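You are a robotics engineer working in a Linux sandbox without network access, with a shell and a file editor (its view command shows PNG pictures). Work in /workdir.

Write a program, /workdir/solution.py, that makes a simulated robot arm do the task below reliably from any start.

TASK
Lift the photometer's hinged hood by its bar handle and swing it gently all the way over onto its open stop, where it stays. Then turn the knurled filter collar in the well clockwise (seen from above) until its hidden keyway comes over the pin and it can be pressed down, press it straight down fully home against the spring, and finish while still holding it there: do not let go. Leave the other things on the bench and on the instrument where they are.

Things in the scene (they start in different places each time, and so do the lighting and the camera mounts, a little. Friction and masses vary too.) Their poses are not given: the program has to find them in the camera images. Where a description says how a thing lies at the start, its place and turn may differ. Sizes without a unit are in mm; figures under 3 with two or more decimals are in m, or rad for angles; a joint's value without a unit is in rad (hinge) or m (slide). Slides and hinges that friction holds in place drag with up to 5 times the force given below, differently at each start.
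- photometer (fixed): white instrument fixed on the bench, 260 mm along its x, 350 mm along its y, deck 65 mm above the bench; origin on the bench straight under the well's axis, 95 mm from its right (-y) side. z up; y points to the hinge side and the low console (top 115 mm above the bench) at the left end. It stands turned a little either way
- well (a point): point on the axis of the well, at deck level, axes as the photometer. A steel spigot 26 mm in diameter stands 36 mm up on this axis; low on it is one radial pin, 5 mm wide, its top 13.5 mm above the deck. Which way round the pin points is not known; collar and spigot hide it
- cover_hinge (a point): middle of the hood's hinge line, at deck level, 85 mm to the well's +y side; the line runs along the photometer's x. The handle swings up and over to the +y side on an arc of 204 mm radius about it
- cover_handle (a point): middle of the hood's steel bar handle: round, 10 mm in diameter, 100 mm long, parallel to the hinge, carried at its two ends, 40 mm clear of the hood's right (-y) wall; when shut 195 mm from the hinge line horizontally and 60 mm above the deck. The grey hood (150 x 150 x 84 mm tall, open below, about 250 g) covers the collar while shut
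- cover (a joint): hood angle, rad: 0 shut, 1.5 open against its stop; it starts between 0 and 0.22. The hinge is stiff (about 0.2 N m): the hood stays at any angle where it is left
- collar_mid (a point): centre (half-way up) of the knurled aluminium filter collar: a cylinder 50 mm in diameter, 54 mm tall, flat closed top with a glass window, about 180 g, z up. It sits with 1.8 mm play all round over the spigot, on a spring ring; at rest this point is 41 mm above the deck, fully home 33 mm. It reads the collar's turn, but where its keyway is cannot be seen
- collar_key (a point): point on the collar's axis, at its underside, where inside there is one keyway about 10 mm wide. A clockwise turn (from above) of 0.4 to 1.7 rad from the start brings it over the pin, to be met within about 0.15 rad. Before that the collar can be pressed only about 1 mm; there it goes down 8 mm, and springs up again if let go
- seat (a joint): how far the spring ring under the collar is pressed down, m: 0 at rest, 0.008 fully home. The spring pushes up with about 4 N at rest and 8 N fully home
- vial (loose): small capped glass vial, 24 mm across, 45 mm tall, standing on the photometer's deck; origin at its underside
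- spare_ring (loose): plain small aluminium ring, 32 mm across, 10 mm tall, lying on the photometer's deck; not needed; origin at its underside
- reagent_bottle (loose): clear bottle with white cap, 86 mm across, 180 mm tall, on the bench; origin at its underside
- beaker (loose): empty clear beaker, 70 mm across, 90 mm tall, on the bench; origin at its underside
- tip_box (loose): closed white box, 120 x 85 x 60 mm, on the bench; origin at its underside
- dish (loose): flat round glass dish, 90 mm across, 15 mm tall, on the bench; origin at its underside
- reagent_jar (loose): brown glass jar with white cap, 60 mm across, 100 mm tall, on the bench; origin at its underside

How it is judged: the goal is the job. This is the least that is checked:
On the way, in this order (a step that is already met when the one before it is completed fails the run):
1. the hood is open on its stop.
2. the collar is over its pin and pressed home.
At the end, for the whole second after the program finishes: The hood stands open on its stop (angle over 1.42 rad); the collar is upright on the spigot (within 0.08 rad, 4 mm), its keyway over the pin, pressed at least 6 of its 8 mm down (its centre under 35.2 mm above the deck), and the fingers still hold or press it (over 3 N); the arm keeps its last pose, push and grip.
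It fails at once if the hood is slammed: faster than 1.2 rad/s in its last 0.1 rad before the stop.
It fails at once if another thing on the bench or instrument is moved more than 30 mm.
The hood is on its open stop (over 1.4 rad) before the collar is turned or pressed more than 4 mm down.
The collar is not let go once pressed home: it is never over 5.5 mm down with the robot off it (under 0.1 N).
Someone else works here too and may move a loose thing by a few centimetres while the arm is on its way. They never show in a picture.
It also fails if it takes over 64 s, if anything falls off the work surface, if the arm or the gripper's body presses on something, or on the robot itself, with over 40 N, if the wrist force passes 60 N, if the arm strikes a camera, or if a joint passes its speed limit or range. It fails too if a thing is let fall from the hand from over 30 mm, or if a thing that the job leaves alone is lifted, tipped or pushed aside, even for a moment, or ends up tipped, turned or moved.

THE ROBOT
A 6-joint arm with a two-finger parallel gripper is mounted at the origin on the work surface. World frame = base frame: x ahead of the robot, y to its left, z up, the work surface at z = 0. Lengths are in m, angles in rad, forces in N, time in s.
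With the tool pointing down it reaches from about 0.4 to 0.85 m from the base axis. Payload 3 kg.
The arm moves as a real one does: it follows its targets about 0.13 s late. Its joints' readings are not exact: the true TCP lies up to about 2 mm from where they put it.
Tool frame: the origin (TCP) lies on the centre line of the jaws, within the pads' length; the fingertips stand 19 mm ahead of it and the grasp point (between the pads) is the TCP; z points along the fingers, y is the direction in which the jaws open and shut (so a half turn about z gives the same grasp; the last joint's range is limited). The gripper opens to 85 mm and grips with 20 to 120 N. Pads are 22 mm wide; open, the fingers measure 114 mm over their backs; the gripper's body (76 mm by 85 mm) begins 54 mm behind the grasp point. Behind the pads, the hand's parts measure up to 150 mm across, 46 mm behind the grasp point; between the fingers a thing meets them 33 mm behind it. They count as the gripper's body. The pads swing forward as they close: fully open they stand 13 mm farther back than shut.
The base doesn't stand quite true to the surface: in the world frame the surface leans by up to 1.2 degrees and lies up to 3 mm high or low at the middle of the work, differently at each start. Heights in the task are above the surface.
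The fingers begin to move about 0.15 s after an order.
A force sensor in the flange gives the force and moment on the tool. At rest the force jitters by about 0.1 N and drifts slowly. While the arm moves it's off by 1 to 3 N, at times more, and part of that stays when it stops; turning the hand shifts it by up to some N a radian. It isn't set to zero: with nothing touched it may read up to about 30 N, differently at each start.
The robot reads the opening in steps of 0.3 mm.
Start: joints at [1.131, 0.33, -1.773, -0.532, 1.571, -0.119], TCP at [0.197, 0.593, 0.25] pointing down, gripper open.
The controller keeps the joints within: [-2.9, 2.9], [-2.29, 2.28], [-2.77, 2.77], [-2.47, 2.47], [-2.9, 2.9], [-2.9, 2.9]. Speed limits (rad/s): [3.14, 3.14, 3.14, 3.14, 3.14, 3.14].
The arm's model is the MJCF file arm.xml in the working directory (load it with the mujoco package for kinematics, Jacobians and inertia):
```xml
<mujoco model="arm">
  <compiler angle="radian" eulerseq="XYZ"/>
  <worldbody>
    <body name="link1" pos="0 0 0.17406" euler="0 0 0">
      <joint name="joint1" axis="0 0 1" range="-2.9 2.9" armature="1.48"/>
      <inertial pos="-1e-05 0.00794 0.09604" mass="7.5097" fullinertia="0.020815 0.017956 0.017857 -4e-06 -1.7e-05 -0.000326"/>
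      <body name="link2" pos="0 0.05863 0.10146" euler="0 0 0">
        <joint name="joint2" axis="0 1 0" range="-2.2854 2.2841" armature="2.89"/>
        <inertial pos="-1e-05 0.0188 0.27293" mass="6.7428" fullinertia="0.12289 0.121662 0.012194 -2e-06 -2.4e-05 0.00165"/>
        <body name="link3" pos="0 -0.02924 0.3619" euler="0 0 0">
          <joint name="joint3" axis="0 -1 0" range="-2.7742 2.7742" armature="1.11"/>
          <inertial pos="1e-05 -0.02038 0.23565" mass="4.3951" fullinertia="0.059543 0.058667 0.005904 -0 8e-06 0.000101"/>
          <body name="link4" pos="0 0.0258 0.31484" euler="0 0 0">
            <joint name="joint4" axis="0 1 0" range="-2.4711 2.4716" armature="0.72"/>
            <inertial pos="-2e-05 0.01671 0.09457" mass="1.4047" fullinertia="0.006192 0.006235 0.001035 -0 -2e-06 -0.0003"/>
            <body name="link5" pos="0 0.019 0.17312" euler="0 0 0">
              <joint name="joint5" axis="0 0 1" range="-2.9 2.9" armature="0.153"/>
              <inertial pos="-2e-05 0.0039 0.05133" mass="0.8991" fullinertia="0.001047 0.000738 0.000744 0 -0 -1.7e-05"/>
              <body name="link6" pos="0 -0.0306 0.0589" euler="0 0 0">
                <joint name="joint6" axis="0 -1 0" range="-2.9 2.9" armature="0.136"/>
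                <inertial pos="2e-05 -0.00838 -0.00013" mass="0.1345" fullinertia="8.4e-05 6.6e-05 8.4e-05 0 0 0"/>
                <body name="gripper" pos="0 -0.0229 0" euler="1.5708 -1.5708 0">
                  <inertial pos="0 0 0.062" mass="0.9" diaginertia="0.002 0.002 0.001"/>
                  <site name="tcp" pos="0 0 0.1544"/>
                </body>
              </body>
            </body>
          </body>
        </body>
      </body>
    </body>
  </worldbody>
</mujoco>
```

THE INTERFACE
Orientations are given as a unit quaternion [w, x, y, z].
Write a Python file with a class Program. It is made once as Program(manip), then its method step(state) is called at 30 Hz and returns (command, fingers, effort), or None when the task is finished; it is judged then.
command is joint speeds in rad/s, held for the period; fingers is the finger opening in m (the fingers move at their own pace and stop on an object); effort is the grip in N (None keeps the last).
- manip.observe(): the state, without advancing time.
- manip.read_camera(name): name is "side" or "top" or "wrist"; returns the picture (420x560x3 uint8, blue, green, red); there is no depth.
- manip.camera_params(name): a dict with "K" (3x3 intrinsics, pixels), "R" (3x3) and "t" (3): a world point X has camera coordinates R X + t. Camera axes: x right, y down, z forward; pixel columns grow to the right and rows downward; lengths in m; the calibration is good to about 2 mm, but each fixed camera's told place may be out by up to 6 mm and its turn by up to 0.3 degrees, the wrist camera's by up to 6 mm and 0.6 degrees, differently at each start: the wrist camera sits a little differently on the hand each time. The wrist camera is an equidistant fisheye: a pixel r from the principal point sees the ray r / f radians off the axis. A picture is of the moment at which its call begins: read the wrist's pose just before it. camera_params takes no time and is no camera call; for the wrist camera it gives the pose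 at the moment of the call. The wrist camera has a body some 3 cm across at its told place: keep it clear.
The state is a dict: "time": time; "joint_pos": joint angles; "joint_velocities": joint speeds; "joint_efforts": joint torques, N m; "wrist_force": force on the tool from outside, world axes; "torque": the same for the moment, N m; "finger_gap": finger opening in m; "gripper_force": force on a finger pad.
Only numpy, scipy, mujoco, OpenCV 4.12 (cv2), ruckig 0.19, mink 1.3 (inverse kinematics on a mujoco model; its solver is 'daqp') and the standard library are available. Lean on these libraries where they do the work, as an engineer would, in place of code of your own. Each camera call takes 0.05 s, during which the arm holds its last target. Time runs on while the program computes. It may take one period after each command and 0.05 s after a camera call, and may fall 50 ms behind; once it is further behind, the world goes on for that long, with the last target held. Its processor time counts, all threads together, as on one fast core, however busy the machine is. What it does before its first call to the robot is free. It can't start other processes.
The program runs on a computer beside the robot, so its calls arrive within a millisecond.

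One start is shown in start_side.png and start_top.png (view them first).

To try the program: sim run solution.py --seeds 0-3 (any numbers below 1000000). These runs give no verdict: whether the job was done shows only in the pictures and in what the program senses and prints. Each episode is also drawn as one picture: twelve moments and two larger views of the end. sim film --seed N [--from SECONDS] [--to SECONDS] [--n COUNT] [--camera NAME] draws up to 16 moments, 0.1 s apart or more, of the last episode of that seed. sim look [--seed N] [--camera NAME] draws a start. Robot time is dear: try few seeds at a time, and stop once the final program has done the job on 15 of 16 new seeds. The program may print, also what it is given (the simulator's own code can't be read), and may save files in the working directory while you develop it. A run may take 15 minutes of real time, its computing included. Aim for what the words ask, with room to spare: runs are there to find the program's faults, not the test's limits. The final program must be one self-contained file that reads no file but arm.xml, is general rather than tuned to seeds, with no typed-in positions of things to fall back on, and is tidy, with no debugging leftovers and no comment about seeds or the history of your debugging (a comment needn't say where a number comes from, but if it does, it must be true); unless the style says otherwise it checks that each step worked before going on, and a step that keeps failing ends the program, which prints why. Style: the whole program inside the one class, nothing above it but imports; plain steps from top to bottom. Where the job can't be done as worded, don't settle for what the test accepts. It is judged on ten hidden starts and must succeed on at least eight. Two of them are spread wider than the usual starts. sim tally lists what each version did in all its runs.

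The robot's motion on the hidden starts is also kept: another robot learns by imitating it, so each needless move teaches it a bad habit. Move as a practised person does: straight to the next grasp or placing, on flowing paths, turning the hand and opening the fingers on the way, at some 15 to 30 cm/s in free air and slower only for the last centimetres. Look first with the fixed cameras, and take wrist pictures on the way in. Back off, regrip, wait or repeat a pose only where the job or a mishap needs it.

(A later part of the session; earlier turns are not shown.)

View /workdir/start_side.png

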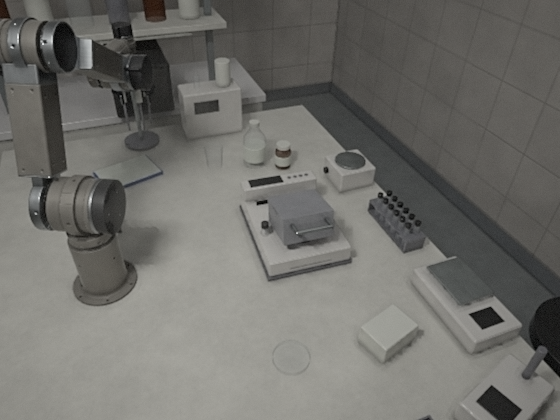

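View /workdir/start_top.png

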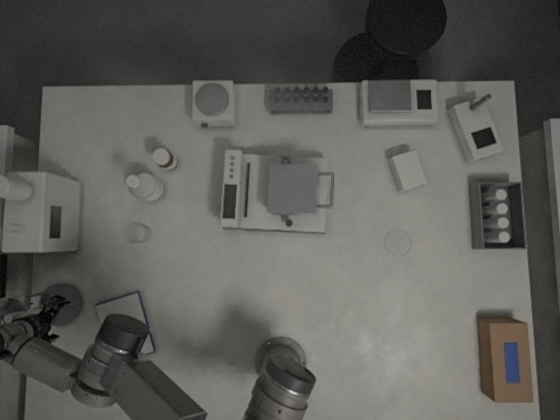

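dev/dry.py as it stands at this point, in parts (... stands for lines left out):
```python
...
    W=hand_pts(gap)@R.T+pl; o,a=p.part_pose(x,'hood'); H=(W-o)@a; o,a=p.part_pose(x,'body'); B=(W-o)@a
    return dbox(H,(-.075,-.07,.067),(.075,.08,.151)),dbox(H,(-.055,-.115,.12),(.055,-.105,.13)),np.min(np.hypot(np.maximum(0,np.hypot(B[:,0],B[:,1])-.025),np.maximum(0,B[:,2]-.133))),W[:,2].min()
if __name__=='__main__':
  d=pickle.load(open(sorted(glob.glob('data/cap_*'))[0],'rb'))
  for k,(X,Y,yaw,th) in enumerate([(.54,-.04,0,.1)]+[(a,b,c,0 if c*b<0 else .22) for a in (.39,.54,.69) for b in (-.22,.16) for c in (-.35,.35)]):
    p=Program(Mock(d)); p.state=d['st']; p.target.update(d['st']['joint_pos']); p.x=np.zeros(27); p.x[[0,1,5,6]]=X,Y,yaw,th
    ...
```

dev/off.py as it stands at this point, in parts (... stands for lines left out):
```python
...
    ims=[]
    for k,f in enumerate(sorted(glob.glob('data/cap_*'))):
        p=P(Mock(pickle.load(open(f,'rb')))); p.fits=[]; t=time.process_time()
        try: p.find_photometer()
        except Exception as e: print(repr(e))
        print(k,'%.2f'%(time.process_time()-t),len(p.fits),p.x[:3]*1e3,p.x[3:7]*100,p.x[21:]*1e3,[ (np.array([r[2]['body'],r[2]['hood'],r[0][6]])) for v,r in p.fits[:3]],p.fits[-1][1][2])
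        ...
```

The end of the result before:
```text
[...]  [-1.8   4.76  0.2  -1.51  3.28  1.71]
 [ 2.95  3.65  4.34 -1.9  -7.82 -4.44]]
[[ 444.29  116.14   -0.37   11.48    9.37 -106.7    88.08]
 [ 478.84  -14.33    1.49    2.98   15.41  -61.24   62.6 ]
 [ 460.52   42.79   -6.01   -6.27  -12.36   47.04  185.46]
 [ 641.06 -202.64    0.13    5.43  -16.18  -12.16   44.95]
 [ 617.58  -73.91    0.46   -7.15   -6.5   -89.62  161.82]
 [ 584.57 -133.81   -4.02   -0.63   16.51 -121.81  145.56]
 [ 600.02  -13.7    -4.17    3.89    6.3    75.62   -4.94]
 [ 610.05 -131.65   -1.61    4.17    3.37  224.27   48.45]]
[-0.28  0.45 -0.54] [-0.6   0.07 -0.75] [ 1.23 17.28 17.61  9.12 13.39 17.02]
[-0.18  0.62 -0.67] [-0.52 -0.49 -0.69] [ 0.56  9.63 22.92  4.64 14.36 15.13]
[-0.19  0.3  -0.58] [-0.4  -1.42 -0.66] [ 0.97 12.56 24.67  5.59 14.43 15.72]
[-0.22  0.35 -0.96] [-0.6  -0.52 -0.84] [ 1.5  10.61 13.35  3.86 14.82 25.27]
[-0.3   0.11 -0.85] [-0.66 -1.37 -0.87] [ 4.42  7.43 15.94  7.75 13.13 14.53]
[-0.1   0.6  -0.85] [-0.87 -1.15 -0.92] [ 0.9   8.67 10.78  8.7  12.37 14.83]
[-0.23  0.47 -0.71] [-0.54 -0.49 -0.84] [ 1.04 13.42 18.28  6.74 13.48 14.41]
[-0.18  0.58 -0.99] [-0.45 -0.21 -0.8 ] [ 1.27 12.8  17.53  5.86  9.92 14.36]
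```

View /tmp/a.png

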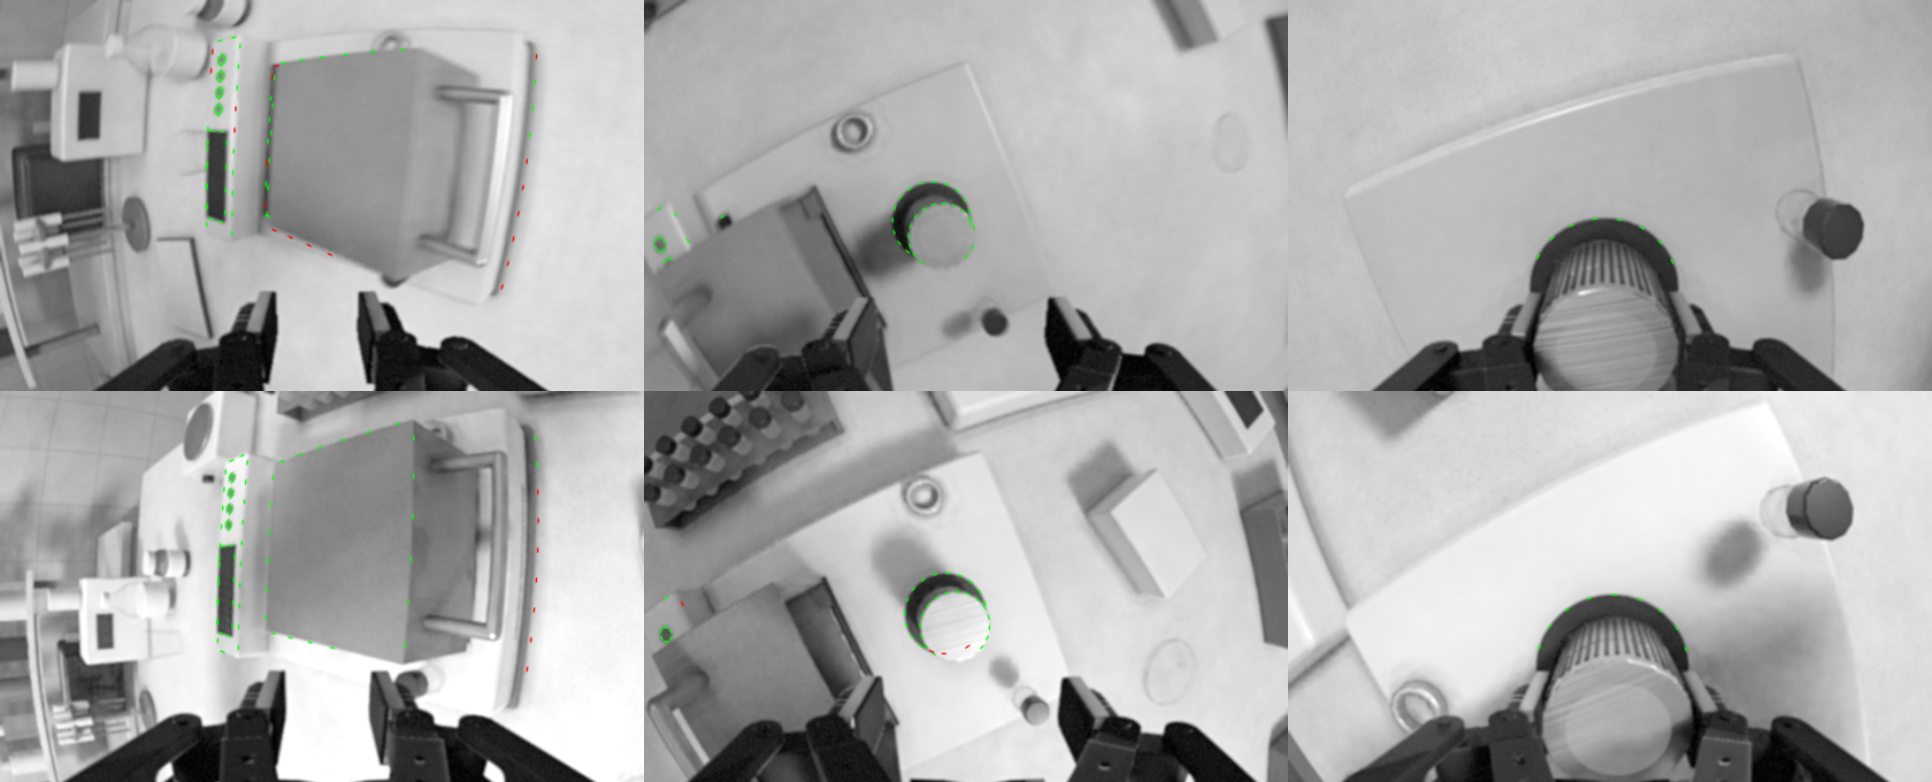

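```bash
cd /workdir; cat > solution.py <<'E'
import cv2
import mink
import mujoco
import numpy as np
import ruckig
from scipy.interpolate import BPoly
from scipy.spatial.transform import Rotation


class Program:
    """Open the photometer's hood, turn the collar onto its pin and hold it pressed home.

    run() lists the steps; those that move are generators yielding one command per period.
    Fixed points are in the photometer's frame (the hood's: with the hood shut), in m.
    """

    class Failure(Exception):
        """A step did not work; the message says why."""

    DT = 1 / 30
    DECK = 0.065
    HINGE = np.array([0, 0.085, DECK])
    BAR = HINGE + [0, -0.195, 0.060]
    HOOD_STOP = 1.5
    LEAN_SHUT, LEAN_OPEN = 0.85, 1.25       # the hand's lean from the hood's up direction
    COLLAR_GRASP = np.array([0, 0, DECK + 0.052])
    LEAST_TURN, MOST_TURN = 0.4, 1.85       # the keyway's middle lies between these turns
    HALF_KEYWAY = 0.23                      # turn from losing the pin's support to that middle
    LAST_JOINT_LIMIT = 2.85
    DOWN = np.diag([1.0, -1.0, -1.0])       # hand down, jaws along y, camera on the +x side

    # The estimate x: photometer's place and turn, hood angle, each camera's shift and turn.
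    PLACE, TURN, YAW, HOOD = slice(0, 3), slice(3, 6), 5, 6
    MOUNT = {"top": slice(7, 13), "side": slice(13, 19), "wrist": slice(19, 25)}
    SPREAD = np.array([0.01, 0.01, 0.003, 0.01, 0.01, 0.03, 0.04] + 12 * [0.003] + 3 * [0.0035] + 3 * [0.005])

    def __init__(self, manip):
        self.manip = manip
        cv2.setNumThreads(1)
        model = mujoco.MjModel.from_xml_path("arm.xml")
        self.target = mink.Configuration(model)
        self.sensed = mink.Configuration(model)
        self.ik_task = mink.FrameTask("tcp", "site", position_cost=1.0, orientation_cost=0.3)
        self.ik_limits = [mink.ConfigurationLimit(model, min_distance_from_limits=0.02)]
        self.edges = self.model_edges()
        self.opening, self.effort = 0.085, 20.0
        self.free_air = []
        self.steps = self.run()

    def step(self, state):
        self.state = state
        self.sensed.update(state["joint_pos"])
        try:
            return next(self.steps, None)
        except self.Failure as failure:
            print(f"Stopped: {failure}.")
            return None

    # ------------------------------------------------------------------ the job

    def run(self):
        self.target.update(self.state["joint_pos"])
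        self.note_free_air()
        self.zero_force()
        self.find_photometer()
        self.find_fingertips()
        yield from self.take_handle()
        yield from self.swing_hood()
        yield from self.release_handle()
        yield from self.take_collar()
        yield from self.turn_to_keyway()
        yield from self.press_home()
        print("Done: the hood is on its stop and the collar is held pressed home.")

    def find_photometer(self):
        """Locate the photometer and its hood with the fixed cameras."""
        for _ in range(3):
            views = [self.picture(name, ("body", "hood")) for name in ("top", "side")]
            for guess in self.console_guesses(views[0])[:6]:
                fits = []
                for hood in (0.03, 0.11, 0.19):
                    x = np.zeros(len(self.SPREAD))
                    x[[0, 1, self.YAW, self.HOOD]] = *guess, hood
                    fits.append(self.fit(x, np.diag(self.SPREAD ** 2), views, (4, 2, 1.5, 1)))
                self.x, self.covariance, agreement = max(fits, key=lambda fit: sum(fit[2]))
                if min(agreement) > 0.5:
                    return
        raise self.Failure("the photometer was not found in the fixed cameras' pictures")

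    def find_fingertips(self):
        """Learn how the wrist camera sits on the hand from where it sees the open fingers."""
        if not any(self.look(("fingers",), (12, 8, 4, 2)) for _ in range(3)):
            print("The fingertips were not seen; using the wrist camera's told place.")

    def take_handle(self):
        """One curve from the start and in along the fingers, then close just onto the bar.
        Held so lightly the bar can slide on the pads, so the stiff arm never fights the hinge."""
        self.pitch = self.choose_pitch()
        hand = self.hand_on_hood(self.LEAN_SHUT, self.pitch)
        back = -hand[:, 2]
        above = self.BAR + 0.14 * back + [-0.06, 0, 0.10]
        start = self.in_part("hood", self.tool_pose(self.target)[0] + [0, 0, 0.08])
        route = [0.6 * start + 0.4 * above, above, self.BAR + 0.09 * back, self.BAR]
        for attempt in range(3):
            self.opening = 0.034
            if attempt:
                yield from self.glide("hood", [self.BAR + 0.13 * back], hand)
                route = [self.BAR]
            yield from self.glide("hood", route, hand, looks=(0.25, 0.12), parts=("body", "hood"))
            if (yield from self.close_on(0.010, opening=0.0102, effort=20.0, pad_force=1.0)):
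                return
        raise self.Failure("the fingers keep missing the handle")

    def swing_hood(self):
        """Carry the handle round the hinge, the hand turning with it, and creep until the stop is felt."""
        origin, axes = self.part_pose(self.x, "body")
        hinge, axis = origin + axes @ self.HINGE, -axes[:, 0]
        place, hand = self.tool_pose(self.target)
        start, creep = self.x[self.HOOD], 0.05
        fast = self.timing(self.HOOD_STOP - 0.02 - start, 0.85, 1.6, creep)
        roll = 1 - (self.LEAN_OPEN - self.LEAN_SHUT) / (self.HOOD_STOP - start)
        drag = []
        for swung in np.r_[fast, fast[-1] + np.arange(creep * self.DT, 0.09, creep * self.DT)]:
            spoke = self.turn(*axis * swung) @ (place - hinge)
            yield self.command(hinge + spoke, self.turn(*axis * swung * roll) @ hand)
            if np.linalg.norm(self.force()) > 38:
                raise self.Failure(f"the hood is blocked at {start + swung:.2f} rad")
            drag.append(-self.force() @ np.cross(axis, spoke) / np.linalg.norm(spoke))
            rise = drag[-1] - np.median(drag[-15:])
            if rise > np.interp(start + swung, [1.44, 1.48], [15, 4.5], left=np.inf):
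                self.x[self.HOOD] = self.HOOD_STOP
                return
        raise self.Failure("the hood's stop was not felt")

    def release_handle(self):
        """Stop pushing on the stop and open the fingers."""
        self.opening = 0.034
        yield self.command(*self.tool_pose(self.sensed))
        if not (yield from self.wait_for(lambda: self.state["finger_gap"] > 0.013)):
            raise self.Failure("the fingers did not let go of the handle")

    def take_collar(self):
        """One curve off the bar, over the hood's rim and down round the collar, then grip it."""
        # Turned clockwise, the knuckles keep off the hood; the last joint must have room for the search.
        bearing = np.arctan2(self.x[1], self.x[0]) - self.x[self.YAW]
        hand = self.turn(0, 0, max(-0.6, bearing + self.MOST_TURN - self.LAST_JOINT_LIMIT)) @ self.DOWN
        place, lean = self.tool_pose(self.target)
        off_bar, grasp = self.in_part("body", place - 0.075 * lean[:, 2]), self.COLLAR_GRASP
        route = [off_bar, off_bar + [0, -0.06, 0.02], grasp + [0, -0.02, 0.23], grasp + [0, -0.025, 0.11],
                 grasp + [0, 0, 0.06], grasp]
        # The joints' errors differ from pose to pose, so the picture taken above the collar counts most.
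        self.covariance[self.PLACE, self.PLACE] += 0.0015 ** 2 * np.eye(3)
        for attempt in range(3):
            if attempt:
                self.opening = 0.070
                yield from self.glide("body", [grasp + [0, 0, 0.07], grasp + [0, -0.02, 0.11]], hand)
                route = [grasp + [0, 0, 0.07], grasp]
            yield from self.glide("body", route, hand, looks=(0.11,), parts=("well",), widen=(0.25, 0.070))
            if (yield from self.close_on(0.050, opening=0.0, effort=45.0, pad_force=30.0)):
                self.up = self.part_pose(self.x, "body")[1][:, 2]
                self.gripped_at = self.tool_pose(self.sensed)[0]
                return
        raise self.Failure("the fingers keep missing the collar")

    def turn_to_keyway(self):
        """Turn clockwise with the collar pressed lightly on the pin, until it sinks. Where the pin's
        support ends the keyway begins, so the turn aims half a keyway past where the pin was last felt.
        Should the whole range pass without that, the search goes back over it."""
        span = min(self.MOST_TURN + 0.3, self.LAST_JOINT_LIMIT - self.target.q[5])
        for direction, least in ((1, self.LEAST_TURN), (-1, 0), (1, 0)):
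            first, turned, rate, goal = self.target.q[5], 0.0, 0.0, least
            for _ in range(240):
                push = self.force() @ self.up
                if push > 7 and self.sunk() < 0.002:
                    goal = max(goal, direction * (self.sensed.q[5] - first) + self.HALF_KEYWAY)
                left = max(min(goal, span) - turned, 0)
                if left < 0.005 and self.sunk() > 0.0025:
                    return
                if goal > span + 0.9 * self.HALF_KEYWAY:
                    break
                rate = min(rate + 2.5 * self.DT, 0.6, np.sqrt(2 * 2.5 * left), left / self.DT)
                turned += rate * self.DT
                down = np.interp(push, [4, 7, 13, 22, 30], [0.005, 0.003, 0, 0, -0.003])
                yield self.work_collar(down, direction * rate)
        raise self.Failure("the collar did not sink onto its pin at any turn")

    def press_home(self):
        """Press straight down, slowing near the end, until the seat is felt, and keep pressing."""
        firm = 0
        for _ in range(180):
            push, deep = self.force() @ self.up, self.sunk() > 0.0066
            firm = firm + 1 if deep and push > 12 else 0
            if firm == 8:
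                return
            speed = np.interp(self.sunk(), [0.004, 0.0062], [0.010, 0.0025])
            excess = push - (14 if deep else 28)
            yield self.work_collar(np.interp(excess, [-4, 0, 12, 18], [speed, 0, 0, -0.003]), 0)
        raise self.Failure(f"the collar stuck {1000 * self.sunk():.1f} mm down, short of home")

    # ------------------------------------------------------------------ moving

    @staticmethod
    def turn(*rotation_vector):
        return cv2.Rodrigues(np.array(rotation_vector, float))[0]

    @staticmethod
    def tool_pose(configuration):
        site = configuration.data.site("tcp")
        return site.xpos.copy(), site.xmat.reshape(3, 3).copy()

    def hand_on_hood(self, lean, pitch):
        return self.turn(lean, 0, 0) @ self.DOWN @ self.turn(0, pitch, 0)

    def choose_pitch(self):
        """The least pitch about the jaws' axis that keeps the elbow well bent and the wrist high
        at both ends of the swing, wherever the photometer stands."""
        trial, opened = mink.Configuration(self.target.model), self.x.copy()
        opened[self.HOOD] = self.HOOD_STOP
        strains = {}
        for pitch in sorted(np.linspace(-0.45, 0.45, 7), key=abs):
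            strains[pitch] = 0
            for x, lean in ((self.x, self.LEAN_SHUT), (opened, self.LEAN_OPEN)):
                origin, axes = self.part_pose(x, "hood")
                trial.update(np.r_[0, self.target.q[1:]])
                miss = self.solve(trial, origin + axes @ self.BAR, axes @ self.hand_on_hood(lean, pitch), 8)
                low = max(0.22 - trial.data.body("link4").xpos[2], 0)
                strains[pitch] = max(strains[pitch], abs(trial.q[2] + 1.7) + 10 * low + 100 * miss)
            if strains[pitch] < 0.65:
                break
        return min(strains, key=strains.get)

    def solve(self, configuration, place, hand, rounds):
        """Inverse kinematics: move a configuration to a world pose; returns the distance left."""
        self.ik_task.set_target(mink.SE3.from_rotation_and_translation(mink.SO3.from_matrix(hand), place))
        for _ in range(rounds):
            speeds = mink.solve_ik(configuration, [self.ik_task], self.DT, "daqp", 1e-4, limits=self.ik_limits)
            configuration.integrate_inplace(speeds, self.DT)
        return np.linalg.norm(self.tool_pose(configuration)[0] - place)

    def command(self, place, hand):
        """The command that brings the arm's target to a world pose in one period."""
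        before = self.target.q
        miss = self.solve(self.target, place, hand, 2)
        speeds = (self.target.q - before) / self.DT
        if miss > 0.005 or abs(speeds).max() > 2.8:
            raise self.Failure("the arm cannot follow the path within its joints' limits")
        return speeds, self.opening, self.effort

    def timing(self, distance, speed, acceleration, end_speed=0.0):
        """Distance covered after each period of a jerk-limited move from rest."""
        move, path = ruckig.InputParameter(1), ruckig.Trajectory(1)
        move.current_position, move.target_position, move.target_velocity = [0.0], [distance], [end_speed]
        move.max_velocity, move.max_acceleration, move.max_jerk = [speed], [acceleration], [5 * acceleration]
        ruckig.Ruckig(1).calculate(move, path)
        return [path.at_time(t)[0][0] for t in np.arange(self.DT, path.duration + self.DT, self.DT)]

    def glide(self, part, route, hand, looks=(), parts=(), widen=None):
        """Follow a Bezier curve through free air to a pose; route and hand are in a part's coordinates.

        At each distance to go in looks, parts are sought in a wrist picture, and the curve bends
        smoothly to what is seen. widen is a distance to go and the finger opening from there on.
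        """
        aim, looks = self.x.copy(), list(looks)
        start, start_hand = self.tool_pose(self.target)
        curve = BPoly(np.array([self.in_part(part, start), *route])[:, None], [0, 1])(np.linspace(0, 1, 400))
        along = np.r_[0, np.cumsum(np.linalg.norm(np.diff(curve, axis=0), axis=1))]
        length = along[-1]
        for gone in self.timing(length, 0.3, 0.55):
            if looks and length - gone < looks[0]:
                looks.pop(0)
                self.look(parts, (6, 3, 1.5))
            if widen and length - gone < widen[0]:
                self.opening = widen[1]
            aim += 0.2 * (self.x - aim)
            origin, axes = self.part_pose(aim, part)
            point = [np.interp(gone, along, coordinate) for coordinate in curve.T]
            share = np.clip((gone - 0.02) / (length - 0.07), 0, 1)
            to_turn = Rotation.from_matrix(axes @ hand @ start_hand.T).as_rotvec()
            yield self.command(origin + axes @ point, self.turn(*to_turn * share ** 2 * (3 - 2 * share)) @ start_hand)
            if np.linalg.norm(self.force()) > 35:
                raise self.Failure("the hand met something on its way")
            if gone > 0.03:
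                self.note_free_air()

    def wait_for(self, condition, periods=30):
        """Keep the arm still while the fingers move; says whether the condition came true."""
        for _ in range(periods):
            if condition():
                return True
            yield np.zeros(6), self.opening, self.effort
        return False

    def close_on(self, width, opening, effort, pad_force):
        """Close the fingers; says whether they hold a thing of the given width."""
        self.opening, self.effort = opening, effort
        for _ in range(5):                  # the fingers start late: time to zero the force sensor
            yield np.zeros(6), self.opening, self.effort
            self.note_free_air()
        self.zero_force()
        return (yield from self.wait_for(lambda: self.state["gripper_force"] > pad_force
                                         and abs(self.state["finger_gap"] - width) < 0.003))

    def work_collar(self, down_speed, clockwise_rate):
        """The command that lowers and turns the collar, giving way to side forces from the spigot."""
        place, hand = self.tool_pose(self.target)
        force = self.force()
        if np.linalg.norm(force) > 48:
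            raise self.Failure("the collar has jammed")
        side = force - self.up * (force @ self.up)
        give = 0.0004 * (side - np.clip(side, -4, 4))
        return self.command(place + (give - down_speed * self.up) * self.DT,
                            self.turn(*-self.up * clockwise_rate * self.DT) @ hand)

    # ------------------------------------------------------------------ feeling

    def note_free_air(self):
        self.free_air.append((self.tool_pose(self.sensed)[1], self.state["wrist_force"]))

    def zero_force(self):
        """Fit the sensor's offset, one part turning with the hand and one fixed, to the free-air readings."""
        hands, forces = (np.array(column) for column in zip(*self.free_air))
        self.turning_offset = np.linalg.lstsq((hands - hands.mean(axis=0)).reshape(-1, 3),
                                              (forces - forces.mean(axis=0)).ravel(), rcond=0.05)[0]
        self.fixed_offset = np.mean(forces[-4:] - hands[-4:] @ self.turning_offset, axis=0)

    def force(self):
        """The contact force on the hand, world axes."""
        return self.state["wrist_force"] - self.fixed_offset - self.tool_pose(self.sensed)[1] @ self.turning_offset

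    def sunk(self):
        """How far the hand has gone down since it gripped the collar."""
        return (self.gripped_at - self.tool_pose(self.sensed)[0]) @ self.up

    # ------------------------------------------------------------------ seeing

    def model_edges(self):
        """The visible edges, cut into short pieces, by part. Sizes not in the task were measured in pictures."""
        edges = {part: [] for part in ("body", "hood", "well", "fingers")}
        ex, ey, ez = np.eye(3)

        def line(part, a, b, darker=(0, 0, 0)):
            """darker points to the edge's dark side, if that is known."""
            ends = np.linspace(a, b, 1 + max(1, round(np.linalg.norm(np.subtract(b, a)) / 0.025)))
            edges[part] += [np.r_[p, q, darker] for p, q in zip(ends, ends[1:])]

        def outline(part, corners, dark_inside):
            for a, b in zip(corners, np.roll(corners, 1, axis=0)):
                line(part, a, b, dark_inside * (corners.mean(axis=0) - (a + b) / 2))

        def rectangle(x0, x1, y0, y1, z):
            return np.array([(x0, y0, z), (x1, y0, z), (x1, y1, z), (x0, y1, z)])

        def circle(x, y, z, radius, count):
            angles = np.arange(count) * 2 * np.pi / count
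            radius /= np.cos(np.pi / count) ** (2 / 3)      # so that the sides straddle the circle
            return np.array([(x + radius * np.cos(a), y + radius * np.sin(a), z) for a in angles])

        outline("body", rectangle(-0.0983, 0.0099, 0.2020, 0.2403, 0.1188), True)       # display
        outline("body", rectangle(-0.1219, 0.1219, 0.1937, 0.2463, 0.1150), False)      # console
        outline("body", rectangle(-0.0898, 0.0898, 0.1673, 0.1780, 0.0764), True)       # hood's stop
        outline("body", rectangle(-0.1311, 0.1311, -0.0980, 0.2522, 0.0067), True)      # plinth
        for x in 0.0356 + 0.02 * np.arange(4):                                          # buttons
            outline("body", circle(x, 0.2205, 0.1191, 0.0063, 6), True)
        roof = rectangle(-0.0747, 0.0747, -0.0649, 0.0840, 0.1512)
        outline("hood", roof, False)
        for corner in roof:
            line("hood", corner, corner - 0.084 * ez)
        outline("well", circle(0, 0, 0.1330, 0.0246, 20), False)                        # collar's top
        outline("well", circle(0, 0, 0.0678, 0.0357, 20), True)                         # dark ring round it
        for side in (-1, 1):                                                            # in the tool frame
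            tip = np.array([0.0083, side * 0.0432, 0.0059])
            line("fingers", tip - 0.002 * ex, tip - 0.008 * ex, side * ey)
            line("fingers", tip - 0.008 * ex, tip - 0.014 * ex, side * ey)
            line("fingers", tip + side * 0.001 * ey, tip + side * 0.005 * ey, -ex)
        return {part: np.array(rows) for part, rows in edges.items()}

    def picture(self, name, parts):
        """Take a picture in which the given parts are to be looked for."""
        self.sensed.update(self.manip.observe()["joint_pos"])
        camera = self.manip.camera_params(name)
        grey = cv2.cvtColor(self.manip.read_camera(name), cv2.COLOR_BGR2GRAY).astype(np.float32)
        return dict(camera, name=name, parts=parts, tool=self.tool_pose(self.sensed),
                    grey=cv2.GaussianBlur(grey, (0, 0), 0.7))

    def look(self, parts, reaches):
        """Refine the estimate with a wrist picture, if it shows the parts; says whether it did."""
        x, covariance, agreement = self.fit(self.x, self.covariance, [self.picture("wrist", parts)], reaches)
        seen = np.mean(agreement) > 0.4
        if seen:
            self.x, self.covariance = x, covariance + np.diag((0.05 * self.SPREAD) ** 2)
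        return seen

    def console_guesses(self, view):
        """Likely (x, y, yaw) of the photometer, best first, from its dark display and stop seen from above."""
        cell, anchor = 0.005, 0.195
        xs, ys = np.arange(0.2, 0.95, cell), np.arange(-0.3, 0.6, cell)
        plane = np.stack(np.broadcast_arrays(xs[:, None], ys, 0.105), axis=-1)
        pixels = self.project(np.zeros(len(self.SPREAD)), view, "body", plane).astype(np.float32)
        plan = np.log(cv2.remap(view["grey"], pixels, None, cv2.INTER_LINEAR) + 20)
        u, v = np.mgrid[-28:29, -22:23] * cell
        guesses = []
        for yaw in np.arange(-0.6, 0.61, 0.06):
            x, y = u * np.cos(yaw) + v * np.sin(yaw), v * np.cos(yaw) - u * np.sin(yaw) + anchor
            display = (abs(x + 0.045) < 0.055) & (abs(y - 0.221) < 0.019)
            console = (abs(x) < 0.122) & (abs(y - 0.221) < 0.027) & ~display
            stop = (abs(x) < 0.088) & (abs(y - 0.170) < 0.006)
            deck = (abs(x) < 0.088) & (abs(abs(y - 0.170) - 0.017) < 0.005)
            template = sum(mask * weight / mask.sum()
                           for mask, weight in ((console, 1), (display, -1), (deck, 1), (stop, -1)))
            _, score, _, (j, i) = cv2.minMaxLoc(cv2.filter2D(plan, -1, template.astype(np.float32)))
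            guesses.append((score, xs[i] + anchor * np.sin(yaw), ys[j] - anchor * np.cos(yaw), yaw))
        return [guess[1:] for guess in sorted(guesses, reverse=True)]

    def fit(self, prior, covariance, views, reaches):
        """Robust iterated Kalman update of the estimate from the edges in some pictures.

        Returns the estimate, its covariance and, for each view and part, the share of edges that agree.
        """
        x, prior_information = prior.copy(), np.linalg.inv(covariance)
        for reach in reaches:
            blocks = []
            for view in views:
                noise = 1.0 if view["name"] == "wrist" else 0.5
                for part in view["parts"]:
                    points, normal, found, expected = self.match_edges(x, view, part, reach)
                    predicted, jacobian = self.linearise(x, view, part, points, normal)
                    blocks.append((jacobian / noise, (found - predicted) / noise, expected))
            jacobian, error = np.vstack([b[0] for b in blocks]), np.hstack([b[1] for b in blocks])
            change = np.zeros(len(x))
            for tolerance in np.geomspace(reach, 1, 6):
                weighted = jacobian.T / (1 + ((error - jacobian @ change) / tolerance) ** 2)
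                information = prior_information + weighted @ jacobian
                change = np.linalg.solve(information, weighted @ error + prior_information @ (prior - x))
            x += change
        agreement = [np.sum(abs(e - j @ change) < 1.5) / max(expected, 1) for j, e, expected in blocks]
        return x, np.linalg.inv(information), agreement

    def match_edges(self, x, view, part, reach):
        """Search across each predicted edge piece, about reach pixels far, for an image edge.

        Returns the matched pieces' middles, their image normals, where along those the edges
        were found, and the number of pieces that should have shown.
        """
        a, b, darker = np.hsplit(self.edges[part], 3)
        middle = (a + b) / 2
        along = self.project(x, view, part, np.linspace(a, b, 7, axis=1)[:, 1:-1])
        centre, tangent = along[:, 2], along[:, -1] - along[:, 0]
        length = np.linalg.norm(tangent, axis=1)
        normal = tangent[:, ::-1] * [-1, 1] / length[:, None]
        shown = (length > 2) & np.all((centre > 8) & (centre < np.array(view["grey"].shape[::-1]) - 8), axis=1)
        if part != "fingers":
            shown &= ~self.hidden(x, view, part, middle)
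            if view["name"] == "wrist":     # the hand fills the lower part of the picture
                shown &= centre[:, 1] < np.where(abs(centre[:, 0] - 280) < 150, 228, 265)

        offsets = np.arange(-2 * reach - 1, 2 * reach + 1.1, 0.5)
        grid = along[:, :, None] + offsets[:, None] * normal[:, None, None]
        profile = cv2.remap(view["grey"], grid.reshape(len(a), -1, 2).astype(np.float32), None,
                            cv2.INTER_LINEAR, borderMode=cv2.BORDER_REPLICATE)
        slope = np.gradient(profile.reshape(grid.shape[:3]).mean(axis=1), 0.5, axis=1)
        to_dark = np.sign(np.sum((self.project(x, view, part, middle + 0.001 * darker) - centre) * normal, axis=1))
        slope = np.where(darker.any(axis=1)[:, None], -to_dark[:, None] * slope, abs(slope))

        before, here, after = slope[:, :-2], slope[:, 1:-1], slope[:, 2:]
        merit = np.sqrt(np.maximum(here, 0)) * np.exp(-0.5 * (offsets[1:-1] / reach) ** 2)
        merit *= (here > before) & (here >= after) & (here > 2.5)
        found = np.flatnonzero(shown & merit.any(axis=1))
        peak = merit[found].argmax(axis=1)
        before, here, after = before[found, peak], here[found, peak], after[found, peak]
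        offset = offsets[1:-1][peak] + 0.25 * (after - before) / (2 * here - before - after)
        return middle[found], normal[found], np.sum(centre * normal, axis=1)[found] + offset, shown.sum()

    def hidden(self, x, view, part, points):
        """Which points of a part lie behind the base, the console, the collar or the hood."""
        place, turn = self.part_pose(x, part)
        hidden = np.zeros(len(points), bool)
        for owner, low, high in (("body", (-0.124, -0.094, 0.008), (0.124, 0.244, 0.064)),
                                 ("body", (-0.121, 0.195, 0.008), (0.121, 0.245, 0.114)),
                                 ("body", (-0.024, -0.024, 0.079), (0.024, 0.024, 0.132)),
                                 ("hood", (-0.074, -0.064, 0.068), (0.074, 0.083, 0.150))):
            origin, axes = self.part_pose(x, owner)
            start = (points @ turn.T + place - origin) @ axes
            ray = (-view["R"].T @ view["t"] - origin) @ axes - start
            cuts = (np.array([low, high])[:, None] - start) / (ray + 1e-12)
            hidden |= cuts.max(axis=0).min(axis=1) > np.maximum(cuts.min(axis=0).max(axis=1), 0)
        return hidden

    def part_pose(self, x, part):
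        """World place and turn of a part's coordinates for the estimate x."""
        place, turn = x[self.PLACE], self.turn(*x[self.TURN])
        if part == "hood":
            swung = turn @ self.turn(-x[self.HOOD], 0, 0)
            return place + (turn - swung) @ self.HINGE, swung
        return place, turn

    def in_part(self, part, point):
        """A world point in a part's coordinates."""
        origin, axes = self.part_pose(self.x, part)
        return (point - origin) @ axes

    def in_camera(self, x, view, part, points):
        """Points of a part in a view's camera coordinates."""
        place, turn = view["tool"] if part == "fingers" else self.part_pose(x, part)
        mount = x[self.MOUNT[view["name"]]]
        return ((points @ turn.T + place) @ view["R"].T + view["t"]) @ self.turn(*mount[3:]).T + mount[:3]

    @staticmethod
    def pixels(view, seen):
        """Pixels of points given in camera coordinates."""
        if view["name"] == "wrist":
            off_axis = np.hypot(seen[..., :1], seen[..., 1:2]) + 1e-12
            scale = np.arctan2(off_axis, seen[..., 2:]) / off_axis
        else:
            scale = 1 / seen[..., 2:]
        return seen[..., :2] * scale * np.diag(view["K"])[:2] + view["K"][:2, 2]

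    def project(self, x, view, part, points):
        return self.pixels(view, self.in_camera(x, view, part, points))

    def linearise(self, x, view, part, points, normal):
        """Where points show along their image normals, and the Jacobian of that in the estimate."""
        seen = self.in_camera(x, view, part, points)
        across = np.sum(self.pixels(view, seen + 1e-6 * np.eye(4, 3)[:, None]) * normal, axis=2)
        gradient = (across[:3] - across[3]).T / 1e-6
        jacobian = np.zeros((len(points), len(x)))
        jacobian[:, self.MOUNT[view["name"]]] = np.c_[gradient, np.cross(seen, gradient)]
        if part != "fingers":
            (place, turn), gradient = self.part_pose(x, part), gradient @ view["R"]
            jacobian[:, self.PLACE] = gradient
            jacobian[:, self.TURN] = np.cross(points @ turn.T + place - x[self.PLACE], gradient)
            if part == "hood":
                jacobian[:, self.HOOD] = -np.cross(points - self.HINGE, gradient @ turn)[:, 0]
        return across[3], jacobian
E
cat > dev/dry.py <<'E'
from off import *
def hand_pts(gap):
    g=gap/2; f=0.019-0.013*(gap/0.085)**2; w=0.063+0.012*gap/0.085; P=[]
    for s in(-1,1):
        for x in(-.011,.011):
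            P+=[(x,s*g,f),(x,s*(g+.009),f),(x,s*(g+.0145),f-.02),(x,s*(g+.0145),-.025),(x,s*w,-.046),(x,s*w,-.07),(x*3.4,s*.043,-.054),(x*3.4,s*.043,-.15)]
    P+=[(.065+a,b,-.125+c) for a in(-.018,.018) for b in(-.018,.018) for c in(-.018,.018)]
    P=np.array(P); return np.vstack([P,(P[:-1]+P[1:])[:7]/2])
def dbox(P,lo,hi): return np.linalg.norm(np.maximum(0,np.maximum(np.array(lo)-P,P-np.array(hi))),axis=1).min()
def clear(p,x,pl,R,gap):
    W=hand_pts(gap)@R.T+pl; o,a=p.part_pose(x,'hood'); H=(W-o)@a; o,a=p.part_pose(x,'body'); B=(W-o)@a
    return dbox(H,(-.075,-.065,.067),(.075,.085,.151)),dbox(H,(-.055,-.115,.12),(.055,-.105,.13)),np.min(np.hypot(np.maximum(0,np.hypot(B[:,0],B[:,1])-.025),np.maximum(0,B[:,2]-.133)))
class D(Program):
    def look(s,*a): return True
    def force(s): return s.F
    def close_on(s,*a,**k): s.opening=.01 if a[0]<.02 else .05; s.closing=1; yield np.zeros(6),0,0; return True
d=pickle.load(open(sorted(glob.glob('data/cap_*'))[0],'rb')); np.set_printoptions(formatter={'float':'{:5.2f}'.format})
for X,Y,yaw,th in [(.54,-.04,0,.1)]+[(a,b,c,0 if c*b<0 else .22) for a in (.39,.47,.6,.68) for b in (-.23,.16) for c in (-.33,.33)]:
    p=D(Mock(d)); p.F=np.zeros(3); p.state=d['st']; p.target.update(d['st']['joint_pos']); p.x=np.zeros(25); p.x[[0,1,5,6]]=X,Y,yaw,th; p.covariance=np.eye(25)
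    Q=[];V=[];Z=[];out=[]
    def go(g,cl=True):
        C=[]
        try:
          for c in g:
            Q.append(p.target.q);V.append(c[0]);Z.append(p.target.data.body('link4').xpos[2]); pl,R=p.tool_pose(p.target)
            if cl and c[1]: C.append(clear(p,p.x,pl,R,p.opening))
            if not cl and p.in_part('body',pl)[1]>.131: p.F=np.array([0,-10.,0])
        except Exception as e: out.append(str(e))
        p.F=np.zeros(3)
        if cl: out.append((np.min(C,0)*1e3).round().astype(int))
    go(p.take_handle()); go(p.swing_hood(),0); p.opening=.034; go(p.take_collar())
    print(X,Y,yaw,'pitch %.2f z4 %.2f'%(p.pitch,min(Z)),*out,'q3',np.array([np.min(Q,0)[2],np.max(Q,0)[2]]),'q4',np.array([np.min(Q,0)[3],np.max(Q,0)[3]]),'v %.2f q6 %.2f'%(np.abs(V).max(),Q[-1][5]+1.85))
E
python dev/dry.py
sed -i "s/\[ (np.array(\[r\[2\]\['body'\].*fits\[:3\]\]/[np.array(r[2]+[r[0][6]]) for v,r in p.fits[:3]]/; s/p.x\[21:\]/p.x[19:]/; s/try: p.find_photometer()/try: p.find_photometer(); p.find_fingertips()/" dev/off.py; python dev/off.py | sed 's/array//g'
sed -i "s/v\['x'\]\[7:9\]\*1e3,v\['x'\]\[21:\]\*1e3,.*/v['x'][19:]*1e3,np.array(v['ag'])*100)/" dev/show.py
```

```text
0.54 -0.04 0 pitch -0.00 z4 0.32 [15  9 51] [11 10 10] q3 [-2.30 -1.69] q4 [-1.08  0.16] v 1.09 q6 2.24
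0.39 -0.23 -0.33 pitch -0.00 z4 0.32 [15  9 51] [11 10 10] q3 [-2.49 -1.77] q4 [-1.22  0.43] v 1.45 q6 2.08
0.39 -0.23 0.33 pitch -0.45 z4 0.32 [13  8 53] [11  8 10] q3 [-2.49 -0.71] q4 [-1.22  0.92] v 1.60 q6 1.42
0.39 0.16 -0.33 pitch -0.45 z4 0.32 [13  8 53] [ 5  8 10] q3 [-2.59 -1.40] q4 [-1.27  0.40] v 2.29 q6 2.67
0.39 0.16 0.33 pitch -0.00 z4 0.32 [15  9 51] [11 10 10] q3 [-2.59 -1.77] q4 [-1.27  0.12] v 1.51 q6 2.33
0.47 -0.23 -0.33 pitch -0.00 z4 0.32 [15  9 51] [11 10 10] q3 [-2.39 -1.77] q4 [-1.11  0.24] v 1.23 q6 2.18
0.47 -0.23 0.33 pitch -0.00 z4 0.32 [15  9 56] [11  9 10] q3 [-2.44 -0.75] q4 [-1.11  0.77] v 1.22 q6 1.52
0.47 0.16 -0.33 pitch -0.45 z4 0.32 [13  8 53] [ 6  8 10] q3 [-2.35 -1.10] q4 [-1.15  0.49] v 2.26 q6 2.70
0.47 0.16 0.33 pitch -0.00 z4 0.32 [15  9 51] [11 10 10] q3 [-2.35 -1.77] q4 [-1.15  0.05] v 1.24 q6 2.30
0.6 -0.23 -0.33 pitch -0.00 z4 0.32 [15  9 51] [11 10 10] q3 [-2.32 -1.51] q4 [-0.90  0.02] v 1.00 q6 2.30
0.6 -0.23 0.33 pitch 0.45 z4 0.32 [13  8 53] [11  8 10] q3 [-2.41 -0.87] q4 [-1.62  0.48] v 1.47 q6 1.64
0.6 0.16 -0.33 pitch -0.00 z4 0.26 [15  9 56] [ 7  9 10] q3 [-2.45 -1.14] q4 [-1.36  0.05] v 1.32 q6 2.73
0.6 0.16 0.33 pitch -0.00 z4 0.32 [15  9 51] [11 10 10] q3 [-2.02 -1.52] q4 [-0.94  0.04] v 0.94 q6 2.26
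0.68 -0.23 -0.33 pitch -0.00 z4 0.32 [15  9 51] [11 10 10] q3 [-2.27 -1.18] q4 [-0.74 -0.01] v 0.90 q6 2.35
0.68 -0.23 0.33 pitch 0.45 z4 0.32 [13  8 53] [11  8 10] q3 [-2.36 -0.40] q4 [-1.50  0.62] v 1.73 q6 1.69
0.68 0.16 -0.33 pitch 0.15 z4 0.19 [14  9 54] [ 7  9 10] q3 [-2.46 -0.99] q4 [-1.66 -0.06] v 1.14 q6 2.74
0.68 0.16 0.33 pitch -0.00 z4 0.32 [15  9 51] [11 10 10] q3 [-1.96 -1.19] q4 [-0.78  0.12] v 0.83 q6 2.24
0 0.31 4 [449.54 -17.46   2.13] [  1.     1.46 -24.17  11.66] [ 2.39  4.6  -1.4  -1.4   0.38 -2.26] [([0.8 , 0.92, 0.83, 0.97, 0.11]), ([0.8 , 0.92, 0.84, 0.97, 0.12]), ([0.8 , 0.92, 0.86, 0.97, 0.12])] [np.float64(1.0)]
1 0.29 4 [599.9  -39.91  -2.29] [ 0.32  1.54 22.71 13.36] [-3.13  3.53 -0.99 -1.06 -1.34 -1.83] [([0.94, 0.92, 0.86, 0.97, 0.13]), ([0.92, 0.92, 0.86, 0.97, 0.14]), ([0.92, 0.92, 0.86, 0.97, 0.14])] [np.float64(1.0)]
2 0.27 4 [ 457.22 -183.06    0.05] [  1.13  -0.47 -20.63  18.21] [ 1.77  4.96  1.04 -1.35  0.83  1.27] [([0.98, 0.83, 0.78, 0.97, 0.18]), ([0.98, 0.83, 0.79, 0.97, 0.18]), ([0.98, 0.83, 0.81, 0.97, 0.18])] [np.float64(1.0)]
3 0.34 4 [447.42 114.1    0.49] [  1.67   0.16 -10.75   9.3 ] [ 2.17 -3.53  0.59  1.06  0.77  0.64] [([0.73, 0.96, 0.89, 0.88, 0.09]), ([0.73, 0.96, 0.89, 0.88, 0.09]), ([0.73, 0.96, 0.89, 0.88, 0.1 ])] [np.float64(1.0)]
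4 0.34 4 [ 631.45 -156.16   -0.54] [ -0.4    1.01 -21.01  13.91] [ 0.74 -1.23  3.33  0.54 -0.06 -2.4 ] [([0.96, 0.62, 0.94, 0.73, 0.14]), ([0.96, 0.62, 0.94, 0.73, 0.14]), ([0.96, 0.62, 0.94, 0.73, 0.14])] [np.float64(1.0)]
5 0.32 4 [ 590.93 -128.62   -0.36] [ 0.08 -1.76  4.2  17.16] [ 1.02  1.49 -3.21 -0.61  0.09 -1.52] [([0.95, 0.83, 0.94, 0.88, 0.17]), ([0.95, 0.83, 0.94, 0.91, 0.17]), ([0.95, 0.83, 0.94, 0.91, 0.17])] [np.float64(1.0)]
6 0.32 4 [481.94 -13.55   2.39] [-0.02  1.19 -6.23  6.05] [ 2.44  2.48 -4.6  -0.97  0.48 -1.96] [([0.8 , 0.79, 0.97, 0.85, 0.06]), ([0.8 , 0.79, 0.97, 0.85, 0.06]), ([0.8 , 0.75, 0.97, 0.85, 0.06])] [np.float64(1.0)]
7 0.23 4 [512.54 -11.28  -0.54] [-0.57  1.08 14.33 19.37] [-1.03  2.78 -1.69 -0.9  -0.06  1.8 ] [([0.92, 0.88, 0.88, 0.58, 0.19]), ([0.95, 0.88, 0.86, 0.58, 0.19]), ([0.95, 0.88, 0.86, 0.58, 0.2 ])] [np.float64(1.0)]
8 0.28 4 [556.57  30.42   1.92] [  1.29  -0.77 -13.38   5.31] [-0.78  1.65 -2.04 -0.6  -0.57 -1.89] [([0.79, 0.92, 0.9 , 0.91, 0.05]), ([0.79, 0.92, 0.9 , 0.88, 0.05]), ([0.79, 0.92, 0.9 , 0.91, 0.06])] [np.float64(1.0)]
9 0.29 4 [ 592.43 -141.96   -0.2 ] [-0.9   0.71 13.84  7.05] [ 3.02  1.52 -1.72 -0.54  0.92 -0.46] [([1.  , 0.62, 0.86, 1.  , 0.07]), ([1.  , 0.62, 0.86, 1.  , 0.07]), ([0.98, 0.62, 0.86, 1.  , 0.08])] [np.float64(1.0)]
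10 0.18 4 [543.96 -71.92   1.13] [  0.91   1.18 -17.27  18.13] [-2.84  3.56  2.49 -0.87 -1.2  -1.74] [([0.94, 0.75, 0.94, 0.85, 0.18]), ([0.94, 0.75, 0.94, 0.85, 0.18]), ([0.92, 0.75, 0.94, 0.88, 0.18])] [np.float64(1.0)]
11 0.25 4 [567.47  52.86   1.34] [ -0.25  -0.97 -15.81  11.2 ] [ 0.43  0.29 -4.79 -0.36  0.1  -0.11] [([0.78, 0.96, 0.95, 0.85, 0.11]), ([0.76, 0.92, 0.95, 0.91, 0.11]), ([0.76, 0.88, 0.95, 0.91, 0.11])] [np.float64(1.0)]
12 0.27 4 [ 553.9  -152.41   -1.99] [  0.11  -0.47 -22.96   0.48] [ 2.45  5.01  2.24 -1.3   0.82  0.12] [([0.96, 0.75, 0.81, 0.82, 0.  ]), ([0.96, 0.75, 0.81, 0.82, 0.01]), ([0.97, 0.58, 0.89, 0.58, 0.12])] [np.float64(1.0)]
13 0.26 4 [515.1   30.52   2.72] [  0.51   0.99 -12.09  14.34] [ 3.79  1.91 -2.94 -0.72  1.37  0.78] [([0.72, 0.92, 0.95, 0.97, 0.14]), ([0.72, 0.92, 0.92, 0.97, 0.14]), ([0.75, 0.92, 0.94, 0.97, 0.14])] [np.float64(1.0)]
14 0.27 4 [611.24 -25.04  -1.2 ] [ 0.1  -0.37 18.71  3.94] [ 2.12  3.78 -0.75 -1.12  0.55 -0.91] [([0.92, 0.96, 0.82, 0.97, 0.04]), ([0.91, 0.96, 0.82, 1.  , 0.04]), ([0.94, 0.54, 0.84, 0.33, 0.15])] [np.float64(1.0)]
15 0.28 4 [515.63  98.1   -0.42] [  1.53   1.16 -22.69   8.95] [-4.37  1.2  -4.12 -0.58 -1.57 -0.52] [([0.78, 0.75, 0.89, 0.88, 0.09]), ([0.78, 0.75, 0.89, 0.91, 0.09]), ([0.79, 0.75, 0.9 , 0.91, 0.09])] [np.float64(1.0)]
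16 0.31 4 [524.21 -89.65   0.45] [ 0.71 -0.46 -6.6  13.19] [-0.15 -1.19 -4.96  0.03  0.12  1.45] [([0.89, 0.92, 0.87, 0.91, 0.13]), ([0.89, 0.92, 0.87, 0.91, 0.13]), ([0.88, 0.92, 0.87, 0.91, 0.14])] [np.float64(1.0)]
17 0.30 4 [ 517.58 -168.01    1.44] [-0.45 -0.02 -7.36  7.17] [-0.12  4.89 -2.63 -1.55 -0.04  0.06] [([1.  , 0.83, 0.93, 0.85, 0.07]), ([1.  , 0.83, 0.93, 0.85, 0.07]), ([0.87, 0.83, 0.93, 0.85, 0.07])] [np.float64(1.0)]
18 0.31 4 [ 424.07 -118.23   -0.23] [  0.05  -0.56 -20.57   1.44] [ 1.64  5.44 -3.61 -1.76  0.75  1.17] [([0.64, 0.92, 0.87, 0.94, 0.01]), ([0.64, 0.92, 0.87, 0.91, 0.02]), ([0.64, 0.5 , 0.95, 0.55, 0.1 ])] [np.float64(1.0)]
19 0.27 4 [439.13 -64.4   -3.1 ] [  1.62   0.23 -21.39   2.22] [-2.02  2.52 -0.36 -0.75 -0.32  2.11] [([0.76, 0.88, 0.78, 0.91, 0.02]), ([0.77, 0.88, 0.78, 0.88, 0.02]), ([0.77, 0.83, 0.87, 0.88, 0.02])] [np.float64(1.0)]
20 0.27 4 [ 640.69 -106.46    0.92] [-1.31 -1.3   1.58 10.44] [ 1.01  1.55 -2.89 -0.61  0.08 -1.56] [([0.91, 0.79, 0.86, 0.73, 0.1 ]), ([0.91, 0.79, 0.86, 0.73, 0.11]), ([0.9 , 0.79, 0.86, 0.73, 0.11])] [np.float64(1.0)]
21 0.28 4 [ 598.94 -139.23    1.02] [  0.3    1.13 -20.53   0.8 ] [ 1.06 -0.24 -2.7  -0.09  0.3  -0.24] [([0.82, 0.96, 0.87, 0.91, 0.01]), ([0.82, 0.67, 0.86, 0.33, 0.07]), ([0.82, 0.67, 0.86, 0.3 , 0.08])] [np.float64(1.0)]
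22 0.31 4 [ 525.78 -174.09   -0.2 ] [ 0.36  1.42  7.76 14.65] [ 1.56  2.66  1.48 -0.67  0.24 -1.64] [([0.7 , 0.96, 0.77, 0.94, 0.14]), ([0.7 , 0.96, 0.74, 0.94, 0.14]), ([0.71, 0.96, 0.78, 0.94, 0.15])] [np.float64(1.0)]
23 0.29 4 [ 526.49 -114.98    1.98] [ -0.85  -0.13 -19.32  13.67] [ 1.48  3.63 -4.87 -1.33  0.61  0.77] [([0.91, 0.83, 0.97, 0.94, 0.14]), ([0.89, 0.83, 0.97, 0.94, 0.14]), ([0.89, 0.79, 0.95, 0.94, 0.14])] [np.float64(1.0)]
```

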